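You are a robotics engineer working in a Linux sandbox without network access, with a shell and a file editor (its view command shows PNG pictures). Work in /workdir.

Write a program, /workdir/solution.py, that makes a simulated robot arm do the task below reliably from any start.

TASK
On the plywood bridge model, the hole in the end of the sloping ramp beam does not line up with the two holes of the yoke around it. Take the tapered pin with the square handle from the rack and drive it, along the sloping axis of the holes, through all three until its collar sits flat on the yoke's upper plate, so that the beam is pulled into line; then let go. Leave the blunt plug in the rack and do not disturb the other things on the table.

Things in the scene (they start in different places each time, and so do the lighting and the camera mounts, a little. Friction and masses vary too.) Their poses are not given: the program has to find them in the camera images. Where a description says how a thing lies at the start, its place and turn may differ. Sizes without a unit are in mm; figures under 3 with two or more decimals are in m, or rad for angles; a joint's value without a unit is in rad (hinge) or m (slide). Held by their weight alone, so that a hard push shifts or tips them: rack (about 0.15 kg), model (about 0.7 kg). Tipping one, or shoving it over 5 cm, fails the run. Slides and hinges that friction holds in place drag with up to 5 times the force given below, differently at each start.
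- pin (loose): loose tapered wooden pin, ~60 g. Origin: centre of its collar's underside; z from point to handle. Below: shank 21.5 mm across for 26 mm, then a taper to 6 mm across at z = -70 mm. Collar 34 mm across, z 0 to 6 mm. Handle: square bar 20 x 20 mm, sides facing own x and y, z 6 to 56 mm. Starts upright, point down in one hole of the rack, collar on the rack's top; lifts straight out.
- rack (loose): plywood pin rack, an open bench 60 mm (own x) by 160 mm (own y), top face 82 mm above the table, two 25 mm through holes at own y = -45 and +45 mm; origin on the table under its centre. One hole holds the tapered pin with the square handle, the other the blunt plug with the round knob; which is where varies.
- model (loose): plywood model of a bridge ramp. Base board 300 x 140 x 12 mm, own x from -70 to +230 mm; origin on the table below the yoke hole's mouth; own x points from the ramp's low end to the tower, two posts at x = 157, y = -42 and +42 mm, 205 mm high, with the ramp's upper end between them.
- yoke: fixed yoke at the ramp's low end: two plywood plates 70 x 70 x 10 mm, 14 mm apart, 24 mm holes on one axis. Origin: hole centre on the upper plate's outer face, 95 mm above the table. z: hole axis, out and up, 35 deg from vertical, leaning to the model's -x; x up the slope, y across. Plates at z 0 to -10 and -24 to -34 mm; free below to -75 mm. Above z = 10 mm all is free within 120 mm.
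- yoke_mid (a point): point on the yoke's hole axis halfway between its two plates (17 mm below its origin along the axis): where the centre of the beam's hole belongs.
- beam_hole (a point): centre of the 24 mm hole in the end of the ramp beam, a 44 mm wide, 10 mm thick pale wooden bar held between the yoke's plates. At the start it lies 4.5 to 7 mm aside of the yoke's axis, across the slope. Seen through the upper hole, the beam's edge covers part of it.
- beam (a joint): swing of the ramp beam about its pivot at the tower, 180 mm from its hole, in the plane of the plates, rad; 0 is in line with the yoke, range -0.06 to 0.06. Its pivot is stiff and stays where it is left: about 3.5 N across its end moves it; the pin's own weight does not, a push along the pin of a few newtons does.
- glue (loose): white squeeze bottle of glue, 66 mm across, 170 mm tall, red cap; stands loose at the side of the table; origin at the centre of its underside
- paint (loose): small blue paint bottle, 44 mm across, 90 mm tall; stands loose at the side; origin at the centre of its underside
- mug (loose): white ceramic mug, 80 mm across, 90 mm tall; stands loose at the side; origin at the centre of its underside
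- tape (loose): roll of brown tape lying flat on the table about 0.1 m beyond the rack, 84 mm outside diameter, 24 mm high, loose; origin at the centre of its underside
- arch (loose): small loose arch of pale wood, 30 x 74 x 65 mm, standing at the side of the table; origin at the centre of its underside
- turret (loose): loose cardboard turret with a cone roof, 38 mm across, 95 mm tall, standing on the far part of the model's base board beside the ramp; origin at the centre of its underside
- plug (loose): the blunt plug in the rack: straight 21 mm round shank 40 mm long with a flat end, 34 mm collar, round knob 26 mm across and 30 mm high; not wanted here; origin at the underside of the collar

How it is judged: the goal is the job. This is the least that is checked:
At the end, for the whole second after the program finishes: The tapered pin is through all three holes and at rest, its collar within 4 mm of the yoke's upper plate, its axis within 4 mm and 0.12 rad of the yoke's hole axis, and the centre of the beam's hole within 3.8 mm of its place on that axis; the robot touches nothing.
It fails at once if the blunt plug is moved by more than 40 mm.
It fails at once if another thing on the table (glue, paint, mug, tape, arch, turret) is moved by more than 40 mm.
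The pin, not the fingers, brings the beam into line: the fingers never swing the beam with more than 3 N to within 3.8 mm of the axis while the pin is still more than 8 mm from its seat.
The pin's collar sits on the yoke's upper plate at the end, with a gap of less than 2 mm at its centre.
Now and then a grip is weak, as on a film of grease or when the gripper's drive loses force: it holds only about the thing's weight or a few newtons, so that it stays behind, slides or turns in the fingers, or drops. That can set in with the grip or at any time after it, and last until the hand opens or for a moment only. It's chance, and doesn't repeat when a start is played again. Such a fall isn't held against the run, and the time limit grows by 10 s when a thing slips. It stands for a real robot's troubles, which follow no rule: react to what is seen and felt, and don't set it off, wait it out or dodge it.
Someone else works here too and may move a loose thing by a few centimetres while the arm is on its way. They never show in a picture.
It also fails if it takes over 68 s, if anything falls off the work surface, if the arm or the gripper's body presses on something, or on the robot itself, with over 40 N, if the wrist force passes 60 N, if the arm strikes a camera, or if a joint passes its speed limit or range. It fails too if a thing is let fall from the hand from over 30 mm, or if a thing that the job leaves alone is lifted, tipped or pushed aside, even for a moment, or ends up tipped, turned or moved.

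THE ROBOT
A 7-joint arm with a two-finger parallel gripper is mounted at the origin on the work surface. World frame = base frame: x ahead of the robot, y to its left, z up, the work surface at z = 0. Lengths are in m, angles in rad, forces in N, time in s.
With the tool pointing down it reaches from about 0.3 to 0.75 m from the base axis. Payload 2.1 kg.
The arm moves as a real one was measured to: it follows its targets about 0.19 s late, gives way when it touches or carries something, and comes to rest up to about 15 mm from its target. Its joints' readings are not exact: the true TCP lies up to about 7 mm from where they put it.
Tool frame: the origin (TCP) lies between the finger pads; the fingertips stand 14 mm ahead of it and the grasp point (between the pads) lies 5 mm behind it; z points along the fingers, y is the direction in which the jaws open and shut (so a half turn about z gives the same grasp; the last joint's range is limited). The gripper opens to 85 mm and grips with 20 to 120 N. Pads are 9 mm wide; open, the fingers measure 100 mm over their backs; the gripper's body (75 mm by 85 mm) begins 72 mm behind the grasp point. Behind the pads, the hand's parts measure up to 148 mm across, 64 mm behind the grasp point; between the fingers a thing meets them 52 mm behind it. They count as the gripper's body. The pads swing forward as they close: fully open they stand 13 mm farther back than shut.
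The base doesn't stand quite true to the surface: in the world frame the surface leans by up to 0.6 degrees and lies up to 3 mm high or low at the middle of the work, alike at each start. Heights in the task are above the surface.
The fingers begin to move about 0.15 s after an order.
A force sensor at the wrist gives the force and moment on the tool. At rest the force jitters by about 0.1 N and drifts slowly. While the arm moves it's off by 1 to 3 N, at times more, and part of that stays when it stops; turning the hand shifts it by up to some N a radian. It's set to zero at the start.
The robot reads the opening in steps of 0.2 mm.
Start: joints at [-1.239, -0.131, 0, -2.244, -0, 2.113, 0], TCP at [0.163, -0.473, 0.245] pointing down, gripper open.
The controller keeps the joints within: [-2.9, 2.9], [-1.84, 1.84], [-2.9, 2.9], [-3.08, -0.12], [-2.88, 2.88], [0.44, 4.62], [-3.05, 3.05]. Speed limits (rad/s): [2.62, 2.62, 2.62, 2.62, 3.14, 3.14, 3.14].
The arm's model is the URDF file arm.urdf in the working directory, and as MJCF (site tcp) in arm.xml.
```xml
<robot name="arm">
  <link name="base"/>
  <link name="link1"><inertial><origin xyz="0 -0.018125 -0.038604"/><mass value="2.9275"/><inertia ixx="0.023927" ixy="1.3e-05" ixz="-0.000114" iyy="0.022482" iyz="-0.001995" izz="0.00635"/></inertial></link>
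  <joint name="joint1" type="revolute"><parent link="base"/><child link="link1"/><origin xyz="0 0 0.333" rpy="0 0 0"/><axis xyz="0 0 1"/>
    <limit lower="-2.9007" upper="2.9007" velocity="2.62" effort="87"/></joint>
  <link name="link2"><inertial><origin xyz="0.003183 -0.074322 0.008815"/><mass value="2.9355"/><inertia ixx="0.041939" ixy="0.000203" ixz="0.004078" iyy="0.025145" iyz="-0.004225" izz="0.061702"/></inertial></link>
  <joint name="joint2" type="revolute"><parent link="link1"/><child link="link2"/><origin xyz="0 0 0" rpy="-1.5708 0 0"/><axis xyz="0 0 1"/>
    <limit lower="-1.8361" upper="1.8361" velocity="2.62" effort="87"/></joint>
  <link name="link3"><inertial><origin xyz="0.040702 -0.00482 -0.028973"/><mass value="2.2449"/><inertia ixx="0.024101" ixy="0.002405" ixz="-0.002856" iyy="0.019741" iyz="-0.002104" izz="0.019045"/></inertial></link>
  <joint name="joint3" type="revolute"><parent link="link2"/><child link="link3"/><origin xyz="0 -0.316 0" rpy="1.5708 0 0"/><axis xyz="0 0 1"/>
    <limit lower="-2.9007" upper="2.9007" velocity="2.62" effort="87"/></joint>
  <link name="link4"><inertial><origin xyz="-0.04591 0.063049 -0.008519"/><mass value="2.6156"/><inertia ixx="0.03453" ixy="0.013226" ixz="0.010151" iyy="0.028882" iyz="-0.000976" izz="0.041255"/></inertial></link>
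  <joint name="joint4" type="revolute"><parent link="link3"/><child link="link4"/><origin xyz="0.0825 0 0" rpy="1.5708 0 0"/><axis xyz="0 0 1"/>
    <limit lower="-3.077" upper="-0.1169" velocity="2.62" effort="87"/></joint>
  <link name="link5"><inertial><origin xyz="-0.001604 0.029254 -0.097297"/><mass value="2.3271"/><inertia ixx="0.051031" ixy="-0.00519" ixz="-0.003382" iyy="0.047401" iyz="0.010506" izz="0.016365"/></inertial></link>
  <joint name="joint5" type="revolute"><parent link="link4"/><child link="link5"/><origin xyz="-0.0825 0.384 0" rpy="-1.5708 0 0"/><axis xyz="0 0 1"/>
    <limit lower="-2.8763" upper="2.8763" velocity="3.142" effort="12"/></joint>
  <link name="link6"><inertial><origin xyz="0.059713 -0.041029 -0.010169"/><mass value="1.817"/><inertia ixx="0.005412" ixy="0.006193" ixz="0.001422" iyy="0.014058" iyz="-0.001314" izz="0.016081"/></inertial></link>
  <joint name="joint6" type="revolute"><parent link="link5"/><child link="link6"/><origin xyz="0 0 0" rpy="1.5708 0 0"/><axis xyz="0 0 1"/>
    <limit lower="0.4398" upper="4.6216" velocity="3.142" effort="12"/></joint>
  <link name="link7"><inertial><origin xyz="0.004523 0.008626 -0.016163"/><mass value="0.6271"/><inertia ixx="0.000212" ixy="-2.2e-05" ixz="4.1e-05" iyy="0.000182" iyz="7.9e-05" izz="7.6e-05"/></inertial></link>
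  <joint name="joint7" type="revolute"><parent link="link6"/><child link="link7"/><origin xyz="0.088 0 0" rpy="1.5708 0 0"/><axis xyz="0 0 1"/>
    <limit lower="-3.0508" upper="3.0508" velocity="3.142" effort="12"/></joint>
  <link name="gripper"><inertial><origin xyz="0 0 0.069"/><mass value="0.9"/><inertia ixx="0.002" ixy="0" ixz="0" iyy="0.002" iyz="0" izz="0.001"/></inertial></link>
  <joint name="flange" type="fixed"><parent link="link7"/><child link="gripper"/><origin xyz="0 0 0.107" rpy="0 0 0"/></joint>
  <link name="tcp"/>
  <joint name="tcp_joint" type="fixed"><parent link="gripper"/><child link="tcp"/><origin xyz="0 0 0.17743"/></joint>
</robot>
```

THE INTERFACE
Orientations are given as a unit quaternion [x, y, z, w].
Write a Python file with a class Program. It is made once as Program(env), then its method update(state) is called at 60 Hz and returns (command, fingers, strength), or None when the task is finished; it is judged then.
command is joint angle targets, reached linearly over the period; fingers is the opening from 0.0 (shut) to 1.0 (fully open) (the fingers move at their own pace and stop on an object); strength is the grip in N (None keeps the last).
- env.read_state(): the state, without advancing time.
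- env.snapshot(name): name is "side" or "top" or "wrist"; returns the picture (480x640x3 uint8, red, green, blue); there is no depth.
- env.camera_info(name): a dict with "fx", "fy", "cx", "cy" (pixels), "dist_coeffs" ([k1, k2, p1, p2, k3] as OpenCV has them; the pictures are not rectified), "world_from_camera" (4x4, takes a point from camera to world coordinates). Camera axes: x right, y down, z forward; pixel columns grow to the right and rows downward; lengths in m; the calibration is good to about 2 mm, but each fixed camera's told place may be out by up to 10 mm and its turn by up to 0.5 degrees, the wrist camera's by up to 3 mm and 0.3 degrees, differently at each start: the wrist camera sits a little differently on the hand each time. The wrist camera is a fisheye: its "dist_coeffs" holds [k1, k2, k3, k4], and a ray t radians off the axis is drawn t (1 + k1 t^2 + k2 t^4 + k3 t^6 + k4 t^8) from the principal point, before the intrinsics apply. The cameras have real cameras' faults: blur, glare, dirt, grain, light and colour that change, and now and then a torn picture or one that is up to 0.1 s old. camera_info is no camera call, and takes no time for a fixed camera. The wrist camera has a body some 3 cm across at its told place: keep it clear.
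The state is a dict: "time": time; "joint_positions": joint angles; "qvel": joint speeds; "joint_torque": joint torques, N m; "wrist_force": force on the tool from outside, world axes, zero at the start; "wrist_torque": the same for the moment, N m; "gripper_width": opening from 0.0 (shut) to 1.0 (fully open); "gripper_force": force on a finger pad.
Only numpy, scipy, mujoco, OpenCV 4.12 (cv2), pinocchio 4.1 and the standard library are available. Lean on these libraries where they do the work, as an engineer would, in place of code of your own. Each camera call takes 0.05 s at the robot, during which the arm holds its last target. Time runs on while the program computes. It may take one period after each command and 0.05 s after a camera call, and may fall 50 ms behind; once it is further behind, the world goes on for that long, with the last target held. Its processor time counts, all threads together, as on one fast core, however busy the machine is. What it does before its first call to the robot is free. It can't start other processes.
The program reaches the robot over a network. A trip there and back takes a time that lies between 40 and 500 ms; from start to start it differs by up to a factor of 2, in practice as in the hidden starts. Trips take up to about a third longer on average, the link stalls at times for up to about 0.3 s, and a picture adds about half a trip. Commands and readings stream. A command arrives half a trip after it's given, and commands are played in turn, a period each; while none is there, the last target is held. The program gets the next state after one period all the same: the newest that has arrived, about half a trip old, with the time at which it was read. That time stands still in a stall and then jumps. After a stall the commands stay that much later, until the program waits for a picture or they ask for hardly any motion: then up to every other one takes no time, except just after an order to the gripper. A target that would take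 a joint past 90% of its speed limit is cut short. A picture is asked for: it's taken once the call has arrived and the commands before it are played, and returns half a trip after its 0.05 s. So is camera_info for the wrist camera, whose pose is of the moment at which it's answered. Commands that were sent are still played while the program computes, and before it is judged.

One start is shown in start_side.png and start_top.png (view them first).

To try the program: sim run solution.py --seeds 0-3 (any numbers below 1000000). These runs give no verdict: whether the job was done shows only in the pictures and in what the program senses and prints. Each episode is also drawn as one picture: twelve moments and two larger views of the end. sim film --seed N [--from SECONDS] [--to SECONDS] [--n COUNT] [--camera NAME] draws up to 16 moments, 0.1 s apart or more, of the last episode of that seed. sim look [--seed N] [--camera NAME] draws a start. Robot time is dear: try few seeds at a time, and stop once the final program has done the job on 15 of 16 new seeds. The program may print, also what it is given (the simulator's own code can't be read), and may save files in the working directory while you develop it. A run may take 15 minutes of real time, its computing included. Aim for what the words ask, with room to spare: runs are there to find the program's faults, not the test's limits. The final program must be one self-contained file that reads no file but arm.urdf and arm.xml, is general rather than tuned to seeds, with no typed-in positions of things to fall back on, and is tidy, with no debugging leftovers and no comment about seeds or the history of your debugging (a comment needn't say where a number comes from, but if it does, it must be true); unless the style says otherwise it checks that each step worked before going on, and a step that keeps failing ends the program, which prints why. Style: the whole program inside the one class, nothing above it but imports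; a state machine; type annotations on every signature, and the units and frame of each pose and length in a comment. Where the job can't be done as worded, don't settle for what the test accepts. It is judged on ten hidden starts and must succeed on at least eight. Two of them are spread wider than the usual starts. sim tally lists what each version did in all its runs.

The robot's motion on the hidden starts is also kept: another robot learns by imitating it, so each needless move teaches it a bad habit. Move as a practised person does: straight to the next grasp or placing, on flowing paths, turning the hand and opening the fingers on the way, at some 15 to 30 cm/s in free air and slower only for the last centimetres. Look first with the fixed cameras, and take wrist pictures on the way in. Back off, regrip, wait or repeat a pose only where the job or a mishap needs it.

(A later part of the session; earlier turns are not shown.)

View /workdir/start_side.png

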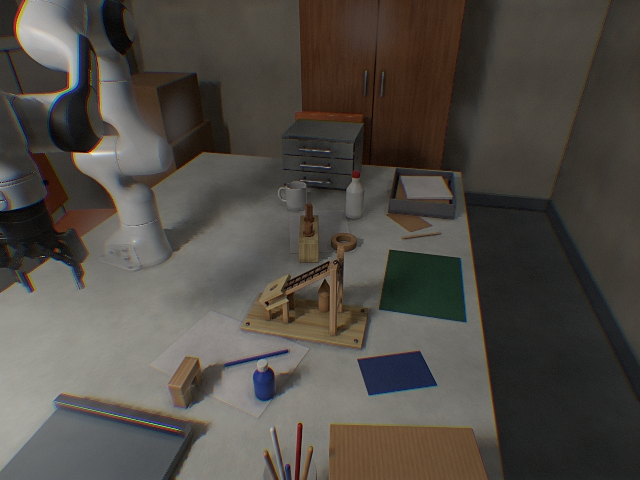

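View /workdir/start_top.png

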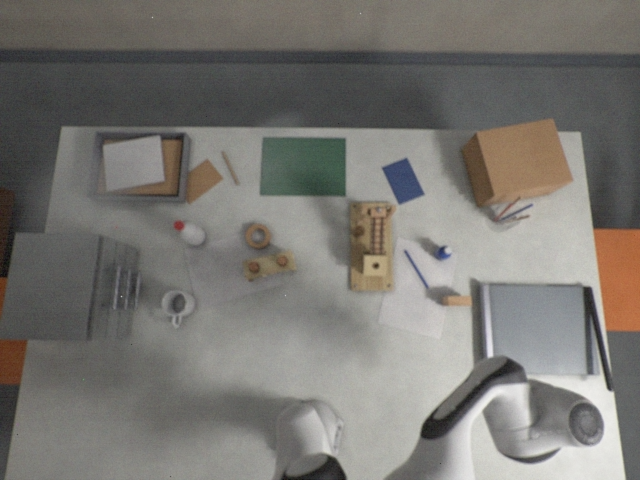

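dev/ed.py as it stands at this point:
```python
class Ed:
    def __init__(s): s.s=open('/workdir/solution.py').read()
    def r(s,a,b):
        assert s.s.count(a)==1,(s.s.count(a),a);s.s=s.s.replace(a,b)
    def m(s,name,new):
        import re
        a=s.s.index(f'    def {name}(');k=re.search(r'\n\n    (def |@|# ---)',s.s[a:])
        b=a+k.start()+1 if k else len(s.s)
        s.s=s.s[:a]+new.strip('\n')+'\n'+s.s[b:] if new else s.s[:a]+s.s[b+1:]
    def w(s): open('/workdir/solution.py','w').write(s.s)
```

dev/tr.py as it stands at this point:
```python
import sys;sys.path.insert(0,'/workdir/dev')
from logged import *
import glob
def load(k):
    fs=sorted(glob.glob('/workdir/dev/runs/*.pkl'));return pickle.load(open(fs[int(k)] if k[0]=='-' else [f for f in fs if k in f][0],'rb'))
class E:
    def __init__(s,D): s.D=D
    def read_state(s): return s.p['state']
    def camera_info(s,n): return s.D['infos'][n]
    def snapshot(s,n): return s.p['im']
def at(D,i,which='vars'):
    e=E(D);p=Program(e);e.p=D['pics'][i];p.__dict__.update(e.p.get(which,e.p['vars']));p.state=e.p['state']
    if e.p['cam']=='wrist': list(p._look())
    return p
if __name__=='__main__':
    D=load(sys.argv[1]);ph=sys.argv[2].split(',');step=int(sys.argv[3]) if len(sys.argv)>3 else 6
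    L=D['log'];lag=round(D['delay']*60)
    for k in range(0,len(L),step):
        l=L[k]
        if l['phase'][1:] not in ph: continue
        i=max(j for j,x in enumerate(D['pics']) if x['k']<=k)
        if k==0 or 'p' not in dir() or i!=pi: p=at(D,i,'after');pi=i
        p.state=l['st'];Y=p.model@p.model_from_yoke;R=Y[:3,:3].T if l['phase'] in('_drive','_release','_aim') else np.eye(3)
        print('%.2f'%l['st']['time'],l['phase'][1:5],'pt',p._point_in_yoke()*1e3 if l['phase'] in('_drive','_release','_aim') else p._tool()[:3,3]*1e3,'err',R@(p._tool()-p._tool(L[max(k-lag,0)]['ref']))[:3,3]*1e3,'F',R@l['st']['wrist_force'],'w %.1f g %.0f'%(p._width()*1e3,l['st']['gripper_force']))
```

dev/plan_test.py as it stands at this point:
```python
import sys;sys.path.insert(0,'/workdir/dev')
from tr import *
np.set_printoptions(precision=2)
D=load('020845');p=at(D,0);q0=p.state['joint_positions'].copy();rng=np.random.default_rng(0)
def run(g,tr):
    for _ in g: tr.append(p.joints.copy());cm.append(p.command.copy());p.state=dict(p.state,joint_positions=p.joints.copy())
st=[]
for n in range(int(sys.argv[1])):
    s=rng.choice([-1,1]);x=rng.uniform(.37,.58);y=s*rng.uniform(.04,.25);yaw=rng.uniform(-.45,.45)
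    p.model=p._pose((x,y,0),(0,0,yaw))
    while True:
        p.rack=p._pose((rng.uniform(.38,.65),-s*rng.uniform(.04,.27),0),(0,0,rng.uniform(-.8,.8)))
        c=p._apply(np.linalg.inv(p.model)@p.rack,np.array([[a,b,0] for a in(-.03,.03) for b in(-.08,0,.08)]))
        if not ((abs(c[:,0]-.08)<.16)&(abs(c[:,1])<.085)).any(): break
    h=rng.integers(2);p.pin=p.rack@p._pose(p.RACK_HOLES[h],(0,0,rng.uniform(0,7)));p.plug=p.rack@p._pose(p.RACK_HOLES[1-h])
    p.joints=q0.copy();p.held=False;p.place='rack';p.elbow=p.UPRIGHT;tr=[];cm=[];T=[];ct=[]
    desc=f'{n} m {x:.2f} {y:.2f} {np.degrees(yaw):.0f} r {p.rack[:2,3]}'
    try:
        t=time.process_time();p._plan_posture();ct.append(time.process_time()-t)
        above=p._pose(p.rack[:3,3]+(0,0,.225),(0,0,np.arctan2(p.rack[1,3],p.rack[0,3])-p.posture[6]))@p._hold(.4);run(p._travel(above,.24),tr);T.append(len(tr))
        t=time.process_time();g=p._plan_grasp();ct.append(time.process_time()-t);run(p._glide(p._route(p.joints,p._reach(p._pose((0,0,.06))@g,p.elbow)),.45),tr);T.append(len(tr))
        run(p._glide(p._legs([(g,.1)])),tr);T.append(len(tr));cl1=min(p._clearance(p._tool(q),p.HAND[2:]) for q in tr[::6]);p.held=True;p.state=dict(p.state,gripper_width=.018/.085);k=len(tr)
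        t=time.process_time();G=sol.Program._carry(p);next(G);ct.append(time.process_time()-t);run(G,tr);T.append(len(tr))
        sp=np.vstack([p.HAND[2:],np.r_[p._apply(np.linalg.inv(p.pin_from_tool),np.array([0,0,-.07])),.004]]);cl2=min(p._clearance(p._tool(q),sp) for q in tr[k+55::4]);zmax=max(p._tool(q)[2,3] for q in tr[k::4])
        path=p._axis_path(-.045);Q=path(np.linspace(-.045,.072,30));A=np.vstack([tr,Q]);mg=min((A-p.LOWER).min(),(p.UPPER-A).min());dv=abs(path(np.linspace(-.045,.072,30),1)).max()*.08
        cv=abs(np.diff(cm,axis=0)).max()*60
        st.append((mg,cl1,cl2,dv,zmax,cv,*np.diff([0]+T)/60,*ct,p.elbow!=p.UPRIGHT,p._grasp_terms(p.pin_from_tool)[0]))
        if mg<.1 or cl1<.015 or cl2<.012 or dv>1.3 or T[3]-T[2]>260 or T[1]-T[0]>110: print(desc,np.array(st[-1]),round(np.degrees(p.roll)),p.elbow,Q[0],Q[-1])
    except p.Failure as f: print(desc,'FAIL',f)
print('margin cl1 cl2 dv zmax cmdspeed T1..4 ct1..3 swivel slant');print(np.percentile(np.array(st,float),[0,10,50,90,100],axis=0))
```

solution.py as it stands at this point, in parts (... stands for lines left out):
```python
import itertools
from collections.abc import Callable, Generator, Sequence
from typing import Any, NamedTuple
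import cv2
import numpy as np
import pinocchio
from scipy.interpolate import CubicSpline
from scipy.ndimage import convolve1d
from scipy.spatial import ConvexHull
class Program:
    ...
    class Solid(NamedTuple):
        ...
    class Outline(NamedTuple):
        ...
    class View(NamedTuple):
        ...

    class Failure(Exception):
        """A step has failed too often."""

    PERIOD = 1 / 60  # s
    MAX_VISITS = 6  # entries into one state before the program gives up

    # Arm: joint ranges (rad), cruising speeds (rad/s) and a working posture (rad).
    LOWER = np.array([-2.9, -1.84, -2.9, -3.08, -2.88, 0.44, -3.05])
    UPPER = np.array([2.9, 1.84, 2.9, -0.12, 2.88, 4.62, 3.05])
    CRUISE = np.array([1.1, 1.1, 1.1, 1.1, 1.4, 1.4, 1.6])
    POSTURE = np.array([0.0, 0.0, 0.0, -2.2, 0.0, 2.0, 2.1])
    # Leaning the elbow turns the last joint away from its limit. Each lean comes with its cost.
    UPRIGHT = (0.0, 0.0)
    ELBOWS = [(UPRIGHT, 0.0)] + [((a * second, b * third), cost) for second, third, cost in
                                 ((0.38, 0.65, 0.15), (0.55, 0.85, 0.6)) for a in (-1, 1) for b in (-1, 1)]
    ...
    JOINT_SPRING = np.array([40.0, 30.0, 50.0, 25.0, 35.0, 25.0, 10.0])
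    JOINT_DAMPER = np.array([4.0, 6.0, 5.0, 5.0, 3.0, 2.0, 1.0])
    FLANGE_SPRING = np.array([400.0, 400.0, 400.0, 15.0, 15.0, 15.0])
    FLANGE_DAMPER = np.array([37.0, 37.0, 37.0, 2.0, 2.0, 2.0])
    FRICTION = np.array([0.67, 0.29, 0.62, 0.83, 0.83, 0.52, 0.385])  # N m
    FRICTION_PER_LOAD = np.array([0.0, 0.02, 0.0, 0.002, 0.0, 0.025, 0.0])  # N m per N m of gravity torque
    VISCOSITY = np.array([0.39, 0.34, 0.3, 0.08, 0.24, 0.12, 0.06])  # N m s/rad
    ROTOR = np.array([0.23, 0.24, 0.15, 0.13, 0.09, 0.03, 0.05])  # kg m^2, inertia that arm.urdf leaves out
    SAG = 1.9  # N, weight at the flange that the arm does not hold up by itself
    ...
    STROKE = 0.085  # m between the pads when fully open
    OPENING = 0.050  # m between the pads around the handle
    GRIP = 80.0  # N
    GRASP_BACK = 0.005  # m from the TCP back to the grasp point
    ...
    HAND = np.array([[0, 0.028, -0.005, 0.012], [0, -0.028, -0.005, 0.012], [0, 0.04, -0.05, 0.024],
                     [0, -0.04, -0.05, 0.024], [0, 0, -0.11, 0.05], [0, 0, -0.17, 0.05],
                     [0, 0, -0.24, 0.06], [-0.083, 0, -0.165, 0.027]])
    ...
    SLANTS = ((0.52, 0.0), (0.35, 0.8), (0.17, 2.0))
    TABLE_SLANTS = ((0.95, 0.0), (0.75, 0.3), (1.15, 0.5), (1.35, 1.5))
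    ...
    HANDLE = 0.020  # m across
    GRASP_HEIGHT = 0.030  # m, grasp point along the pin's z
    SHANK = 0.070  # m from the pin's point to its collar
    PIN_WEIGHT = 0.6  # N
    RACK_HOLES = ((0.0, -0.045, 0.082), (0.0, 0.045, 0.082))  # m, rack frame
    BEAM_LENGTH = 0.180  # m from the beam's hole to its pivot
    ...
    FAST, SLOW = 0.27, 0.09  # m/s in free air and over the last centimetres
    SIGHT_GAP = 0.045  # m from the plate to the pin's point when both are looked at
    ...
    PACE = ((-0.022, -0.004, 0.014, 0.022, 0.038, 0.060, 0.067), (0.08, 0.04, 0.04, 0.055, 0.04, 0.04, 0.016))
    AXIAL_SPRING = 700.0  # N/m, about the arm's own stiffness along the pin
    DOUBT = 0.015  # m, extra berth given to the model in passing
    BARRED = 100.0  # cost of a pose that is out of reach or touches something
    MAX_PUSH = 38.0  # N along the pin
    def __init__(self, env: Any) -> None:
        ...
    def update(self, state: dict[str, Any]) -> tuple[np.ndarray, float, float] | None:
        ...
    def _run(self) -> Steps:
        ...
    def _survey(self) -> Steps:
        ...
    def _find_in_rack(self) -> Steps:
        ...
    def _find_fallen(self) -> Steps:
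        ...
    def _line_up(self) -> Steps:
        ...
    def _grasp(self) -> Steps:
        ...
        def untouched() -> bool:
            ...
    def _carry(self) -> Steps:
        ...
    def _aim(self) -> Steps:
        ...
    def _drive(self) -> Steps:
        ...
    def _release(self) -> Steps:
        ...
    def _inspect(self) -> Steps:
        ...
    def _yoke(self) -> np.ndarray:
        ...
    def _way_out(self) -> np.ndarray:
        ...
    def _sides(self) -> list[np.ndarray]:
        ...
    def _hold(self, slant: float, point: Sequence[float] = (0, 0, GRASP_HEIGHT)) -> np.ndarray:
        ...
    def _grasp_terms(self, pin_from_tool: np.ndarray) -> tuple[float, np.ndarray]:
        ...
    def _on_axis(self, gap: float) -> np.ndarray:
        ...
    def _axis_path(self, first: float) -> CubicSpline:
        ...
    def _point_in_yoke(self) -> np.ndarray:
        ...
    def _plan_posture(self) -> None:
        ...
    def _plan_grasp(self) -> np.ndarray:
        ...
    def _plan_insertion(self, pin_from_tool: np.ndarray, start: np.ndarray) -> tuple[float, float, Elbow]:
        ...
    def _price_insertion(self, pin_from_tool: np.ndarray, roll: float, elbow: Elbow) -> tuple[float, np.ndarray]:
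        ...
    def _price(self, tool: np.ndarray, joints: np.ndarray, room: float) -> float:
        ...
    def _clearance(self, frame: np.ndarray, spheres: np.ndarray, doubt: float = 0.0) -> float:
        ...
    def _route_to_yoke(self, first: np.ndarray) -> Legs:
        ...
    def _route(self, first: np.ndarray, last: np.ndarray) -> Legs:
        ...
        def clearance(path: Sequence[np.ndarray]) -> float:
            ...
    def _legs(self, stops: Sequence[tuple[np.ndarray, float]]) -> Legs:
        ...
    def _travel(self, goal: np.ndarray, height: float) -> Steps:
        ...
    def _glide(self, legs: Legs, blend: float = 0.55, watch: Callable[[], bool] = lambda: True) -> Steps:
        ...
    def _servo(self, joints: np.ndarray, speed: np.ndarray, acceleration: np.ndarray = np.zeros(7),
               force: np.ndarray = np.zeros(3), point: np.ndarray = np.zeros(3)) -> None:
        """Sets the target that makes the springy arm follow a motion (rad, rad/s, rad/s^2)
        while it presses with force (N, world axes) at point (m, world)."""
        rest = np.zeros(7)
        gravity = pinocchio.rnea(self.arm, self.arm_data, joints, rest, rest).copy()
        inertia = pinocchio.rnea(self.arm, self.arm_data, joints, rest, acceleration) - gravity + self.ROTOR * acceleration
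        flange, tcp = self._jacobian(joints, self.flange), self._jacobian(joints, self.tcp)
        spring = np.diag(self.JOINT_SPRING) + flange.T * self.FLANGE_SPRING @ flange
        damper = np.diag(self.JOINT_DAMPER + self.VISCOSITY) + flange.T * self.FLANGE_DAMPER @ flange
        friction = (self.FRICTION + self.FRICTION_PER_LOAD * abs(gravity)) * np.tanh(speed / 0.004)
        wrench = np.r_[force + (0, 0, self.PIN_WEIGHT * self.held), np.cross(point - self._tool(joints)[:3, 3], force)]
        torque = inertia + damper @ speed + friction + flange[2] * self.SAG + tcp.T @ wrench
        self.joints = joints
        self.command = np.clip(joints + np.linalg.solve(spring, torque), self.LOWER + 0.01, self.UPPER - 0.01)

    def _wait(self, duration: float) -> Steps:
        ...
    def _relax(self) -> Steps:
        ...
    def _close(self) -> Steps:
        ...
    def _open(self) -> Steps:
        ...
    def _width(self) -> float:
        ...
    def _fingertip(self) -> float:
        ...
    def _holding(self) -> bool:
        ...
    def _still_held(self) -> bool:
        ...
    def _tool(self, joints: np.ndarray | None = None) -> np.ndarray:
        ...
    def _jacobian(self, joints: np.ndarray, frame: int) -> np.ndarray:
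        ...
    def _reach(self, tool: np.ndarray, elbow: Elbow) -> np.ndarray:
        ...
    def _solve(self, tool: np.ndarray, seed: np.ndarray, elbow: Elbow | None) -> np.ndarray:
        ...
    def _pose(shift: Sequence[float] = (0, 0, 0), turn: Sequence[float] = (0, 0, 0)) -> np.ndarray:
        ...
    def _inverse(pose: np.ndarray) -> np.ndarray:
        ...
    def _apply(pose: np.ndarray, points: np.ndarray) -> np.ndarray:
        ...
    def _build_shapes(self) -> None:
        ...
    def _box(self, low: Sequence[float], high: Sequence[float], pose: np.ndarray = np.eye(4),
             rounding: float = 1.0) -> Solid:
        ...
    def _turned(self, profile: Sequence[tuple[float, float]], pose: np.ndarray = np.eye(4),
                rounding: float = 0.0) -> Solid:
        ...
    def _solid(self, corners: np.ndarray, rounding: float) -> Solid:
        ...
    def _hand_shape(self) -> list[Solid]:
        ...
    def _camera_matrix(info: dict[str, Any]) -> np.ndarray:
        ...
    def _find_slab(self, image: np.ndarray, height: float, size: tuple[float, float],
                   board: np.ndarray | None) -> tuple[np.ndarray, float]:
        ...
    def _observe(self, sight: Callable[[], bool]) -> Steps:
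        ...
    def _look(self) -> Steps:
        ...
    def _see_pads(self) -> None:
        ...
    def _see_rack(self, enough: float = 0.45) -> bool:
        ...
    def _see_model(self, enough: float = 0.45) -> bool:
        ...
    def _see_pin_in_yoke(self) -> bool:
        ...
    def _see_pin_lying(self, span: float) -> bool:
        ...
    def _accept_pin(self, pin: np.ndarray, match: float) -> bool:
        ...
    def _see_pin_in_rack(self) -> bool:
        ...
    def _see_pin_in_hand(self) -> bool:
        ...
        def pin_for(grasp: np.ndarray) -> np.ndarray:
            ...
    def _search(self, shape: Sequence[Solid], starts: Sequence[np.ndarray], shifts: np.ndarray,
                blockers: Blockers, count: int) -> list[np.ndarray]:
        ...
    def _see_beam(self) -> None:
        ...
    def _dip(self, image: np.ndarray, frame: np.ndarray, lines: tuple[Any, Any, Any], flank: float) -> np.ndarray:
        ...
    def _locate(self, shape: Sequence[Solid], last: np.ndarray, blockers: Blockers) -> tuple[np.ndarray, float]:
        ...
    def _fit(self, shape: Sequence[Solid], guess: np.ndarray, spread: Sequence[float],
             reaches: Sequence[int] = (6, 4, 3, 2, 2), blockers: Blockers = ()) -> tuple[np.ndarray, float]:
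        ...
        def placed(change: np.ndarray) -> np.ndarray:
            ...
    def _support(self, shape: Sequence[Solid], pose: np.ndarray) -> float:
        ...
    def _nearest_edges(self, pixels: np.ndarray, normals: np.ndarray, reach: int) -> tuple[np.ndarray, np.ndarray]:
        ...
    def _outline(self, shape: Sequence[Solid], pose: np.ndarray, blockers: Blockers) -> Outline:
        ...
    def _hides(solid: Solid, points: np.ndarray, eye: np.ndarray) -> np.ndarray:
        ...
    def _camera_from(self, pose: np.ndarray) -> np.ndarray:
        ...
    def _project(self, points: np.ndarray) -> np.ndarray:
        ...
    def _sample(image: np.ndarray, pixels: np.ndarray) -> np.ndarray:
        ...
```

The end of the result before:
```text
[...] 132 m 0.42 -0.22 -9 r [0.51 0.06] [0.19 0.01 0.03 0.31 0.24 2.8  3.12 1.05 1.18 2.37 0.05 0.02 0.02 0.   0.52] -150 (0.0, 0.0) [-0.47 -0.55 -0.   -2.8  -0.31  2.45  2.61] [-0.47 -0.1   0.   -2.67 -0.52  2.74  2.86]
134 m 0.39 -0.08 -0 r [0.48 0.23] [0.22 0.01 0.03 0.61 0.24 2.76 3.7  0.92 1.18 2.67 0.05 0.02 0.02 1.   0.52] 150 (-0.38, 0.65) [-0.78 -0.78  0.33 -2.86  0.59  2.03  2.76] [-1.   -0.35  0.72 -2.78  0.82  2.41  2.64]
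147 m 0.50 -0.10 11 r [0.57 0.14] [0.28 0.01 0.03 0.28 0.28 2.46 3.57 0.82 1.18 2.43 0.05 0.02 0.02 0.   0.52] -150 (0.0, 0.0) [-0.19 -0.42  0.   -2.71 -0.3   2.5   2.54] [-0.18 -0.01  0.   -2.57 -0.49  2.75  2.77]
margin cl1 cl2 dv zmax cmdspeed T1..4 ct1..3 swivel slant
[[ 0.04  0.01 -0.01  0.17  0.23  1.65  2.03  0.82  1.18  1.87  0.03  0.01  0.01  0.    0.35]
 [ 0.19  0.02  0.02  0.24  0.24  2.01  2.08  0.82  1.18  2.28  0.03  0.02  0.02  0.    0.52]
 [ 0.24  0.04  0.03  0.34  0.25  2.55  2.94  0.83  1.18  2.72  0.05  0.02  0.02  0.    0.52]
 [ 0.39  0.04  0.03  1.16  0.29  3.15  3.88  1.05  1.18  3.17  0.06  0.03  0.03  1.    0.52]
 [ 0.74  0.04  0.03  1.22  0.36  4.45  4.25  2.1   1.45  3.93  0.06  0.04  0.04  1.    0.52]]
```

```bash
cd /workdir; python - <<'E'
import sys;sys.path.insert(0,'dev')
from ed import Ed
e=Ed()
e.r("np.tanh(speed / 0.004)","np.tanh(speed / (0.004 + 0.04 * abs(acceleration)))")
e.r("LOWER = np.array([-2.9, -1.84, -2.9, -3.08, -2.88, 0.44, -3.05])","LOWER = np.array([-2.9, -1.84, -2.9, -3.08, -2.3, 0.44, -3.05])")
e.r("UPPER = np.array([2.9, 1.84, 2.9, -0.12, 2.88, 4.62, 3.05])","UPPER = np.array([2.9, 1.84, 2.9, -0.12, 2.3, 3.25, 3.05])")
e.r("# Arm: joint ranges (rad), cruising speeds (rad/s) and a working posture (rad).","# Arm: joint ranges short of a flipped wrist (rad), cruising speeds (rad/s), working posture (rad).")
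e.w()
E
sed -i 's/round(np.degrees(p.roll)),p.elbow,Q\[0\],Q\[-1\])/round(np.degrees(p.roll)),p.elbow,*[tr[i-1] for i in T[:3]],Q[0])/; s/cl1<.015/cl1<.008/' dev/plan_test.py;OMP_NUM_THREADS=1 python dev/plan_test.py 300
```

```text
192 m 0.40 -0.09 19 r [0.59 0.12] [0.25 0.03 0.01 0.3  0.36 1.42 3.5  0.88 1.18 3.07 0.04 0.01 0.03 0.   0.52] -180 (0.0, 0.0) [ 0.33  0.35 -0.   -1.59 -0.31  1.69  2.32] [ 0.3   0.28  0.   -1.99 -0.67  2.23  1.87] [ 0.29  0.38  0.   -2.01 -0.74  2.32  1.96] [-0.38 -0.66 -0.   -2.83  0.07  2.23  2.39]
margin cl1 cl2 dv zmax cmdspeed T1..4 ct1..3 swivel slant
[[0.15 0.01 0.01 0.17 0.23 0.79 2.03 0.82 1.17 1.87 0.02 0.01 0.01 0.   0.35]
 [0.19 0.01 0.02 0.24 0.24 1.1  2.08 0.82 1.18 2.23 0.03 0.01 0.01 0.   0.52]
 [0.24 0.03 0.03 0.32 0.25 1.45 2.94 0.83 1.18 2.67 0.05 0.02 0.02 0.   0.52]
 [0.38 0.04 0.03 1.16 0.29 1.82 3.84 1.03 1.18 3.2  0.06 0.03 0.03 1.   0.52]
 [0.66 0.04 0.03 1.24 0.36 2.41 4.25 1.5  1.18 3.97 0.07 0.05 0.04 1.   0.52]]
```

```bash
cd /workdir; cat > dev/sum.py <<'E'
import sys;sys.path.insert(0,'/workdir/dev')
from tr import *
for f in sorted(glob.glob('dev/runs/*.pkl'))[int(sys.argv[1]):]:
    D=pickle.load(open(f,'rb'));L=D['log'];o=f[-13:-4]+' T %.1f'%L[-1]['st']['time']
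    gf=np.array([l['st']['gripper_force'] for l in L if l['phase'] in('_carry','_aim','_drive')]+[99]);o+=f' weak {(gf<60).sum()}'
    ai=[i for i,x in enumerate(D['pics']) if x['phase']=='_aim'];ins=[i for i,x in enumerate(D['pics']) if x['phase']=='_inspect']
    if ai and ins:
        p=at(D,ai[-1],'after');Y=p._yoke();pts=[];Fs=[]
        for l in L[D['pics'][ai[-1]]['k']:D['pics'][ins[0]]['k']]:
            p.state=l['st'];pts.append(p._point_in_yoke()*1e3);Fs.append(Y[:3,:3].T@l['st']['wrist_force'])
        if pts:
            pts=np.array(pts);Fs=np.array(Fs);k=np.argmax(pts[:,2]<-11);w=(pts[:,2]<-35)&(pts[:,2]>-60)&(np.arange(len(pts))<pts[:,2].argmin())
            m0=D['pics'][ai[0]]['after']['model'];a=D['pics'][ins[-1]]['after'];s=np.linalg.inv(a['model']@p.model_from_yoke)@a['pin']
            o+=f" beam {p.beam_offset*1e3:.1f} entry {pts[k,:2]} seat {pts[pts[:,2].argmin()]} Fwedge {Fs[w,2].max() if w.any() else 0:.0f} Fmax {Fs.max(0)} moved {np.linalg.norm((a['model']-m0)[:2,3])*1e3:.1f} gap {s[2,3]*1e3:.1f} tilt {np.degrees(s[:2,2])} sl {np.degrees(p._grasp_terms(p.pin_from_tool)[0]):.0f} {p._grasp_terms(p.pin_from_tool)[1][::2]*1e3} {p.elbow[1]}"
    print(o)
    for e in D['ev']:
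        if ("->" in e and "'')" not in e) or 'Error' in e: print('      ',e.strip()[:110])
E
sim run dev/logged.py --seeds 5 | grep -v -E "drawn|printed"; sim run dev/logged.py --seeds 10-14 | grep -v -E "drawn|printed"; python dev/sum.py -6
```

```text
seed 5: ran (17.14 s, 0.94 s of it while the program computed)
  peaks (forces smoothed over 0.04 s; joint_speed as a share of its limit): {'wrist_N': 21.05, 'joint_speed': 0.41}
    The pin is seated.
    log 021104.17 delay 0.25
1 run
seed 10: ran (15.82 s, 1.01 s of it while the program computed)
  peaks (forces smoothed over 0.04 s; joint_speed as a share of its limit): {'wrist_N': 11.78, 'joint_speed': 0.46}
    The pin is seated.
    log 021126.93 delay 0.25
seed 11: ran (16.69 s, 0.97 s of it while the program computed)
  peaks (forces smoothed over 0.04 s; joint_speed as a share of its limit): {'wrist_N': 15.21, 'joint_speed': 0.39}
    The pin is seated.
    log 021127.95 delay 0.33
seed 12: ran (17.49 s, 1.03 s of it while the program computed)
  peaks (forces smoothed over 0.04 s; joint_speed as a share of its limit): {'wrist_N': 21.46, 'joint_speed': 0.41}
    The pin is seated.
    log 021131.36 delay 0.29
seed 13: ran (16.91 s, 1.03 s of it while the program computed)
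  peaks (forces smoothed over 0.04 s; joint_speed as a share of its limit): {'wrist_N': 14.45, 'joint_speed': 0.41}
    The pin is seated.
    log 021128.26 delay 0.24
seed 14: ran (17.99 s, 1.02 s of it while the program computed)
  peaks (forces smoothed over 0.04 s; joint_speed as a share of its limit): {'wrist_N': 17.03, 'joint_speed': 0.44}
    The pin is seated.
    log 021152.63 delay 0.32
5 run
021104.17 T 15.2 weak 0 beam -7.0 entry [-0.1 -4.2] seat [  2.6  -2.5 -73.5] Fwedge 6 Fmax [ 7.3  2.7 24.7] moved 5.7 gap 0.4 tilt [-1.   0.5] sl 30 [-0.8 32. ] 0.65
021126.93 T 13.9 weak 0 beam -6.5 entry [ 0.1 -3.5] seat [ -3.8  -1.  -71.2] Fwedge 4 Fmax [ 4.   1.4 11. ] moved 0.1 gap -0.9 tilt [-0.9  0.5] sl 30 [-4.4 32.1] 0.0
021127.95 T 14.7 weak 0 beam -6.0 entry [ 0.4 -3.5] seat [ -1.2  -2.  -67. ] Fwedge 5 Fmax [ 6.4  1.  21.6] moved 1.1 gap 0.5 tilt [-1.2 -0.7] sl 30 [-1.5 30.1] 0.0
021128.26 T 15.1 weak 0 beam -5.5 entry [-0.6 -3. ] seat [ -2.3   1.2 -69.7] Fwedge 5 Fmax [ 5.1  2.4 20.5] moved 1.6 gap 0.5 tilt [-0.1  0.4] sl 30 [-0.7 31.9] 0.0
021131.36 T 15.6 weak 28 beam -5.0 entry [-0.1 -3. ] seat [  5.5  -1.8 -72.5] Fwedge 5 Fmax [ 7.8  3.9 26.2] moved 3.5 gap 0.1 tilt [-0.4  0.7] sl 30 [-0.6 31.7] 0.65
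021152.63 T 16.1 weak 0 beam -4.5 entry [-0.8 -3.3] seat [ -1.6  -0.2 -70.8] Fwedge 6 Fmax [ 5.5  5.1 19.9] moved 1.0 gap 0.9 tilt [-0.2  0.6] sl 30 [ 1.3 32.3] 0.0
```

```bash
cd /workdir; python dev/tr.py 021131 drive,release 5 | cut -c1-110 | sed -n '14,52p'; echo; python dev/tr.py 021104 drive,release 5 | cut -c1-110 | sed -n '22,50p'; python dev/tr.py 021131 carry 4 | cut -c1-110 | grep -v "g 7"
```

```text
11.98 driv pt [-0.1 -3.  -7.8] err [-0.1 -0.4  0.5] F [-0.2 -0.  -0.4] w 17.6 g 80
12.07 driv pt [ -0.1  -3.  -11.6] err [-0.1 -0.4  0.1] F [-0.  -0.   0.1] w 17.6 g 80
12.14 driv pt [ -0.   -2.9 -14.3] err [-0.  -0.4  0.7] F [0.  0.5 0.3] w 17.6 g 80
12.23 driv pt [  0.5  -2.5 -18.3] err [ 0.4 -0.   0.2] F [-0.7  0.3  0.3] w 17.6 g 80
12.31 driv pt [  0.8  -2.  -21.9] err [0.7 0.4 0.5] F [-0.   0.9  0.2] w 17.6 g 80
12.41 driv pt [  0.9  -1.2 -27. ] err [ 0.8  0.8 -0.3] F [-0.7  0.9  0.1] w 17.6 g 80
12.49 driv pt [  1.   -0.5 -31. ] err [ 0.9  1.1 -0.2] F [0.4 1.4 0.5] w 17.6 g 80
12.57 driv pt [  0.9   0.1 -34.9] err [ 0.8  1.4 -0. ] F [-0.   2.   0.9] w 17.6 g 80
12.65 driv pt [  0.    0.9 -38.1] err [0.1 1.8 0.4] F [1.2 1.8 1. ] w 17.6 g 80
12.73 driv pt [ -0.4   1.7 -41.6] err [-0.2  2.2  0.4] F [2.6 1.6 2.9] w 17.6 g 81
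12.82 driv pt [  0.2   1.5 -44.7] err [0.4 1.9 0.6] F [3.1 2.4 4.8] w 17.6 g 81
12.88 driv pt [  0.4   1.5 -46.4] err [0.6 1.8 2.4] F [3.5 2.6 4.7] w 17.6 g 81
12.97 driv pt [  0.4   1.5 -49.9] err [0.7 1.8 2.2] F [3.2 2.5 4.2] w 17.6 g 81
13.07 driv pt [  0.3   1.6 -53.1] err [ 0.6  1.9 -0.1] F [3.8 2.4 3.7] w 17.6 g 81
13.15 driv pt [  0.2   1.7 -55.2] err [ 0.5  1.8 -0.4] F [3.7 1.9 3.9] w 17.6 g 81
13.23 driv pt [  0.2   1.8 -56.9] err [0.4 1.8 1.2] F [3.9 0.9 3. ] w 17.6 g 81
13.32 driv pt [  0.2   1.8 -59.5] err [0.4 1.7 2.6] F [3.8 1.5 2.9] w 17.6 g 81
13.40 driv pt [  0.3   1.8 -62.2] err [0.3 1.7 3.1] F [3.6 1.5 2.9] w 17.6 g 81
13.48 driv pt [  0.3   1.8 -64.8] err [0.3 1.7 3.5] F [3.5 1.2 3. ] w 17.6 g 81
13.57 driv pt [  0.4   1.7 -67.3] err [0.4 1.8 3. ] F [3.9 1.6 4.2] w 17.6 g 81
13.65 driv pt [  0.4   1.6 -69.1] err [0.5 1.7 2.9] F [ 3.1  3.9 26.2] w 17.6 g 83
13.73 driv pt [  2.    0.5 -70.1] err [2.  0.8 3.3] F [ 3.7  2.5 18.3] w 17.6 g 82
13.82 driv pt [  3.6  -0.6 -71.2] err [ 3.6 -0.1  2.6] F [ 4.5  2.6 19.7] w 17.6 g 82
13.89 rele pt [  4.6  -1.2 -71.9] err [ 4.6 -0.6  3.3] F [ 4.8  2.9 19.6] w 17.6 g 82
13.99 rele pt [  5.5  -1.8 -72.5] err [  5.4  -1.1 -15.4] F [ 4.6  3.1 14.3] w 17.6 g 82
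14.07 rele pt [  4.2   0.2 -71.2] err [  4.    0.2 -12.7] F [ 4.8 -1.1 -0.1] w 17.6 g 80
14.15 rele pt [  1.5   2.6 -69.9] err [ 1.4  1.8 -9.9] F [ 6.2 -1.6  3.9] w 17.6 g 81
14.23 rele pt [  1.    3.4 -69.8] err [-3.8  2.6  2.1] F [ 7.7 -0.7 11.7] w 17.6 g 81
14.32 rele pt [  1.2   3.3 -69.8] err [-3.5  2.5  2. ] F [ 3.4  0.3 13.6] w 17.6 g 82
14.39 rele pt [  1.8   2.9 -70. ] err [-2.9  2.4  1.9] F [ 0.8  1.1 10.3] w 17.6 g 81
14.48 rele pt [  3.2   2.  -70.7] err [-1.4  2.1  1.2] F [0.1 1.5 6.3] w 17.6 g 81
14.57 rele pt [  3.6   1.8 -71.3] err [-1.   2.1  0.6] F [-0.1  0.6  0.2] w 27.1 g 0
14.66 rele pt [  2.9   1.2 -71.6] err [-1.5  1.7  0.3] F [-0.1  0.6  0.4] w 39.7 g 0
14.74 rele pt [  2.4   0.6 -71.8] err [-1.9  1.1  0.1] F [0.2 0.5 0.4] w 49.6 g 0
14.82 rele pt [  2.3  -0.  -71.8] err [-2.1  0.6  0.1] F [0.1 0.2 0.2] w 50.1 g 0
14.91 rele pt [  2.2  -0.4 -71.8] err [-2.1  0.3  0.1] F [-0.   0.2  0.2] w 50.1 g 0
14.98 rele pt [  2.2  -0.4 -71.8] err [-2.1  0.4 -0.3] F [-0.1  0.3  0.3] w 50.1 g 0
15.07 rele pt [  2.7  -0.6 -71.4] err [-1.7  0.6 -2.3] F [-0.1 -0.  -0.5] w 50.1 g 0
15.15 rele pt [  3.3  -1.5 -68.4] err [-1.   0.6 -4.7] F [-0.6  0.4 -0.1] w 50.1 g 0

12.40 driv pt [ -2.3  -0.7 -38.3] err [-1.8  0.6  1.1] F [1.1 0.9 0.4] w 17.6 g 78
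12.48 driv pt [ -2.9  -0.2 -41.5] err [-2.3  0.7  1.3] F [2.7 2.2 5.5] w 17.6 g 79
12.57 driv pt [ -2.7   0.  -43.9] err [-1.9  0.7  2.3] F [2.1 1.3 3.8] w 17.6 g 79
12.64 driv pt [ -2.6   0.1 -45.9] err [-1.8  0.6  3.7] F [2.6 1.4 4. ] w 17.6 g 79
12.73 driv pt [ -2.7   0.3 -49.1] err [-2.   0.8  0.3] F [3.1 1.7 3.7] w 17.6 g 79
12.82 driv pt [ -3.    0.5 -51.7] err [-2.2  0.8 -0.8] F [3.9 1.  4.1] w 17.6 g 79
12.90 driv pt [ -2.8   0.6 -54.1] err [-2.1  0.7  1.1] F [3.2 1.  4. ] w 17.6 g 79
12.97 driv pt [ -2.8   0.7 -56.5] err [-2.1  0.8  2.4] F [3.3 0.4 2.8] w 17.6 g 79
13.07 driv pt [ -2.7   0.8 -61. ] err [-2.2  0.9  1.2] F [3.8 0.8 2.7] w 17.6 g 79
13.15 driv pt [ -2.7   0.8 -63.7] err [-2.2  0.9  1.1] F [3.1 1.1 2.6] w 17.6 g 79
13.23 driv pt [ -2.7   0.9 -66.1] err [-2.2  0.9  2.2] F [2.8 1.1 2.7] w 17.6 g 79
13.32 driv pt [ -2.6   0.8 -68.5] err [-2.2  1.   2. ] F [3.2 1.3 2.3] w 17.6 g 79
13.40 driv pt [ -2.3   0.5 -70.1] err [-1.8  0.8  2.3] F [2.9 1.5 9.6] w 17.6 g 79
13.47 driv pt [ -1.5  -0.4 -70.7] err [-1.   0.1  3.1] F [ 4.   1.8 13.8] w 17.6 g 80
13.56 driv pt [ -0.5  -1.2 -71.4] err [ 0.  -0.5  3.7] F [ 4.2  1.9 14. ] w 17.6 g 80
13.65 driv pt [  0.3  -1.8 -71.9] err [ 0.9 -0.9 -5. ] F [ 4.2  1.7 10.5] w 17.6 g 80
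13.72 rele pt [  0.1  -1.3 -71.8] err [ 0.6 -0.7 -8.7] F [ 4.9 -1.5  2.5] w 17.6 g 79
13.82 rele pt [ -0.2  -0.9 -71.9] err [ 0.3 -0.9 -8. ] F [ 7.1 -0.4  8.6] w 17.6 g 80
13.90 rele pt [ -0.1  -0.8 -71.9] err [ 0.3 -1.  -4.2] F [ 7.3  0.1 11.3] w 17.6 g 80
13.97 rele pt [  0.5  -1.2 -72.3] err [ 0.3 -0.4 -0.5] F [ 6.4  1.6 23. ] w 17.6 g 81
14.07 rele pt [  2.3  -2.5 -73.4] err [ 2.2 -1.  -1.6] F [ 3.4  1.1 11.6] w 17.6 g 80
14.15 rele pt [  2.8  -2.5 -73.5] err [ 2.6 -0.9 -1.7] F [1.4 0.4 4.5] w 17.6 g 79
14.24 rele pt [  3.3  -2.3 -73.2] err [ 3.  -0.8 -1.4] F [-0.2  0.1 -1.3] w 17.6 g 78
14.32 rele pt [  3.6  -2.5 -73.1] err [ 3.2 -1.  -1.3] F [ 0.4 -0.2 -0.1] w 26.0 g 0
14.40 rele pt [  3.8  -2.7 -72.9] err [ 3.4 -1.2 -1.2] F [ 0.5 -0.1 -0.1] w 38.5 g 0
14.48 rele pt [  3.9  -2.9 -72.9] err [ 3.5 -1.4 -1.1] F [ 0.3 -0.2 -0.2] w 49.6 g 0
14.57 rele pt [  4.   -3.  -72.9] err [ 3.5 -1.4 -1.1] F [ 0.   0.  -0.4] w 50.1 g 0
14.63 rele pt [  3.9  -2.9 -72.9] err [ 3.5 -1.4 -1.1] F [ 0.4 -0.1 -0.4] w 50.1 g 0
14.73 rele pt [  3.1  -2.5 -71.6] err [ 2.8 -0.8 -1.3] F [ 0.5  0.4 -1. ] w 50.1 g 0
9.16 carr pt [524.6  72.5 245.5] err [ 1.1 -7.1  2. ] F [ 0.9  0.1 -1.3] w 19.2 g 19
9.29 carr pt [519.2  42.2 249.3] err [ 2.9 -9.1  2.6] F [ 0.7  0.3 -0.8] w 19.7 g 6
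9.36 carr pt [514.9  27.4 250.4] err [ 3.6 -9.5  2.7] F [-0.1 -0.4 -1.1] w 19.7 g 6
9.42 carr pt [510.3  14.9 250.8] err [ 4.7 -7.6  2.7] F [-0.9 -0.4  0.5] w 19.7 g 6
9.48 carr pt [504.1   1.3 250.8] err [ 4.8 -7.1  2.8] F [0.9 0.4 1. ] w 19.7 g 6
9.56 carr pt [496.2 -13.3 250.1] err [ 3.8 -7.8  2.7] F [ 1.3 -0.3  0.1] w 19.7 g 6
9.62 carr pt [489.6 -24.2 248.9] err [ 4.4 -5.3  2.8] F [ 1.2 -0.3  0.3] w 17.6 g 80
9.69 carr pt [480.5 -38.1 246.7] err [ 2.9 -5.9  2.3] F [ 0.7 -0.2 -0.7] w 17.6 g 80
9.75 carr pt [472.9 -49.2 244.5] err [ 3.4 -3.6  2.4] F [1.1 0.3 0.1] w 17.6 g 80
9.81 carr pt [464.8 -60.7 241.8] err [ 4.  -1.4  2.6] F [ 0.5  0.8 -1.1] w 17.6 g 80
9.89 carr pt [452.3 -78.  237.3] err [ 1.  -4.5  1.4] F [ 0.1 -0.6 -0.2] w 17.6 g 80
9.95 carr pt [442.8 -90.7 233.6] err [ 1.9 -2.4  1.6] F [0.3 0.2 0.6] w 17.6 g 80
10.02 carr pt [ 431.4 -105.4  229.1] err [ 1.7 -2.   1.3] F [-1.1 -0.6  0.9] w 17.6 g 80
10.07 carr pt [ 421.6 -117.6  225. ] err [3.2 0.4 1.6] F [-0.7 -1.  -0.1] w 17.6 g 80
10.16 carr pt [ 409.6 -131.9  219.6] err [ 1.4 -1.5  0.1] F [-1.6 -0.3 -0.6] w 17.6 g 80
```

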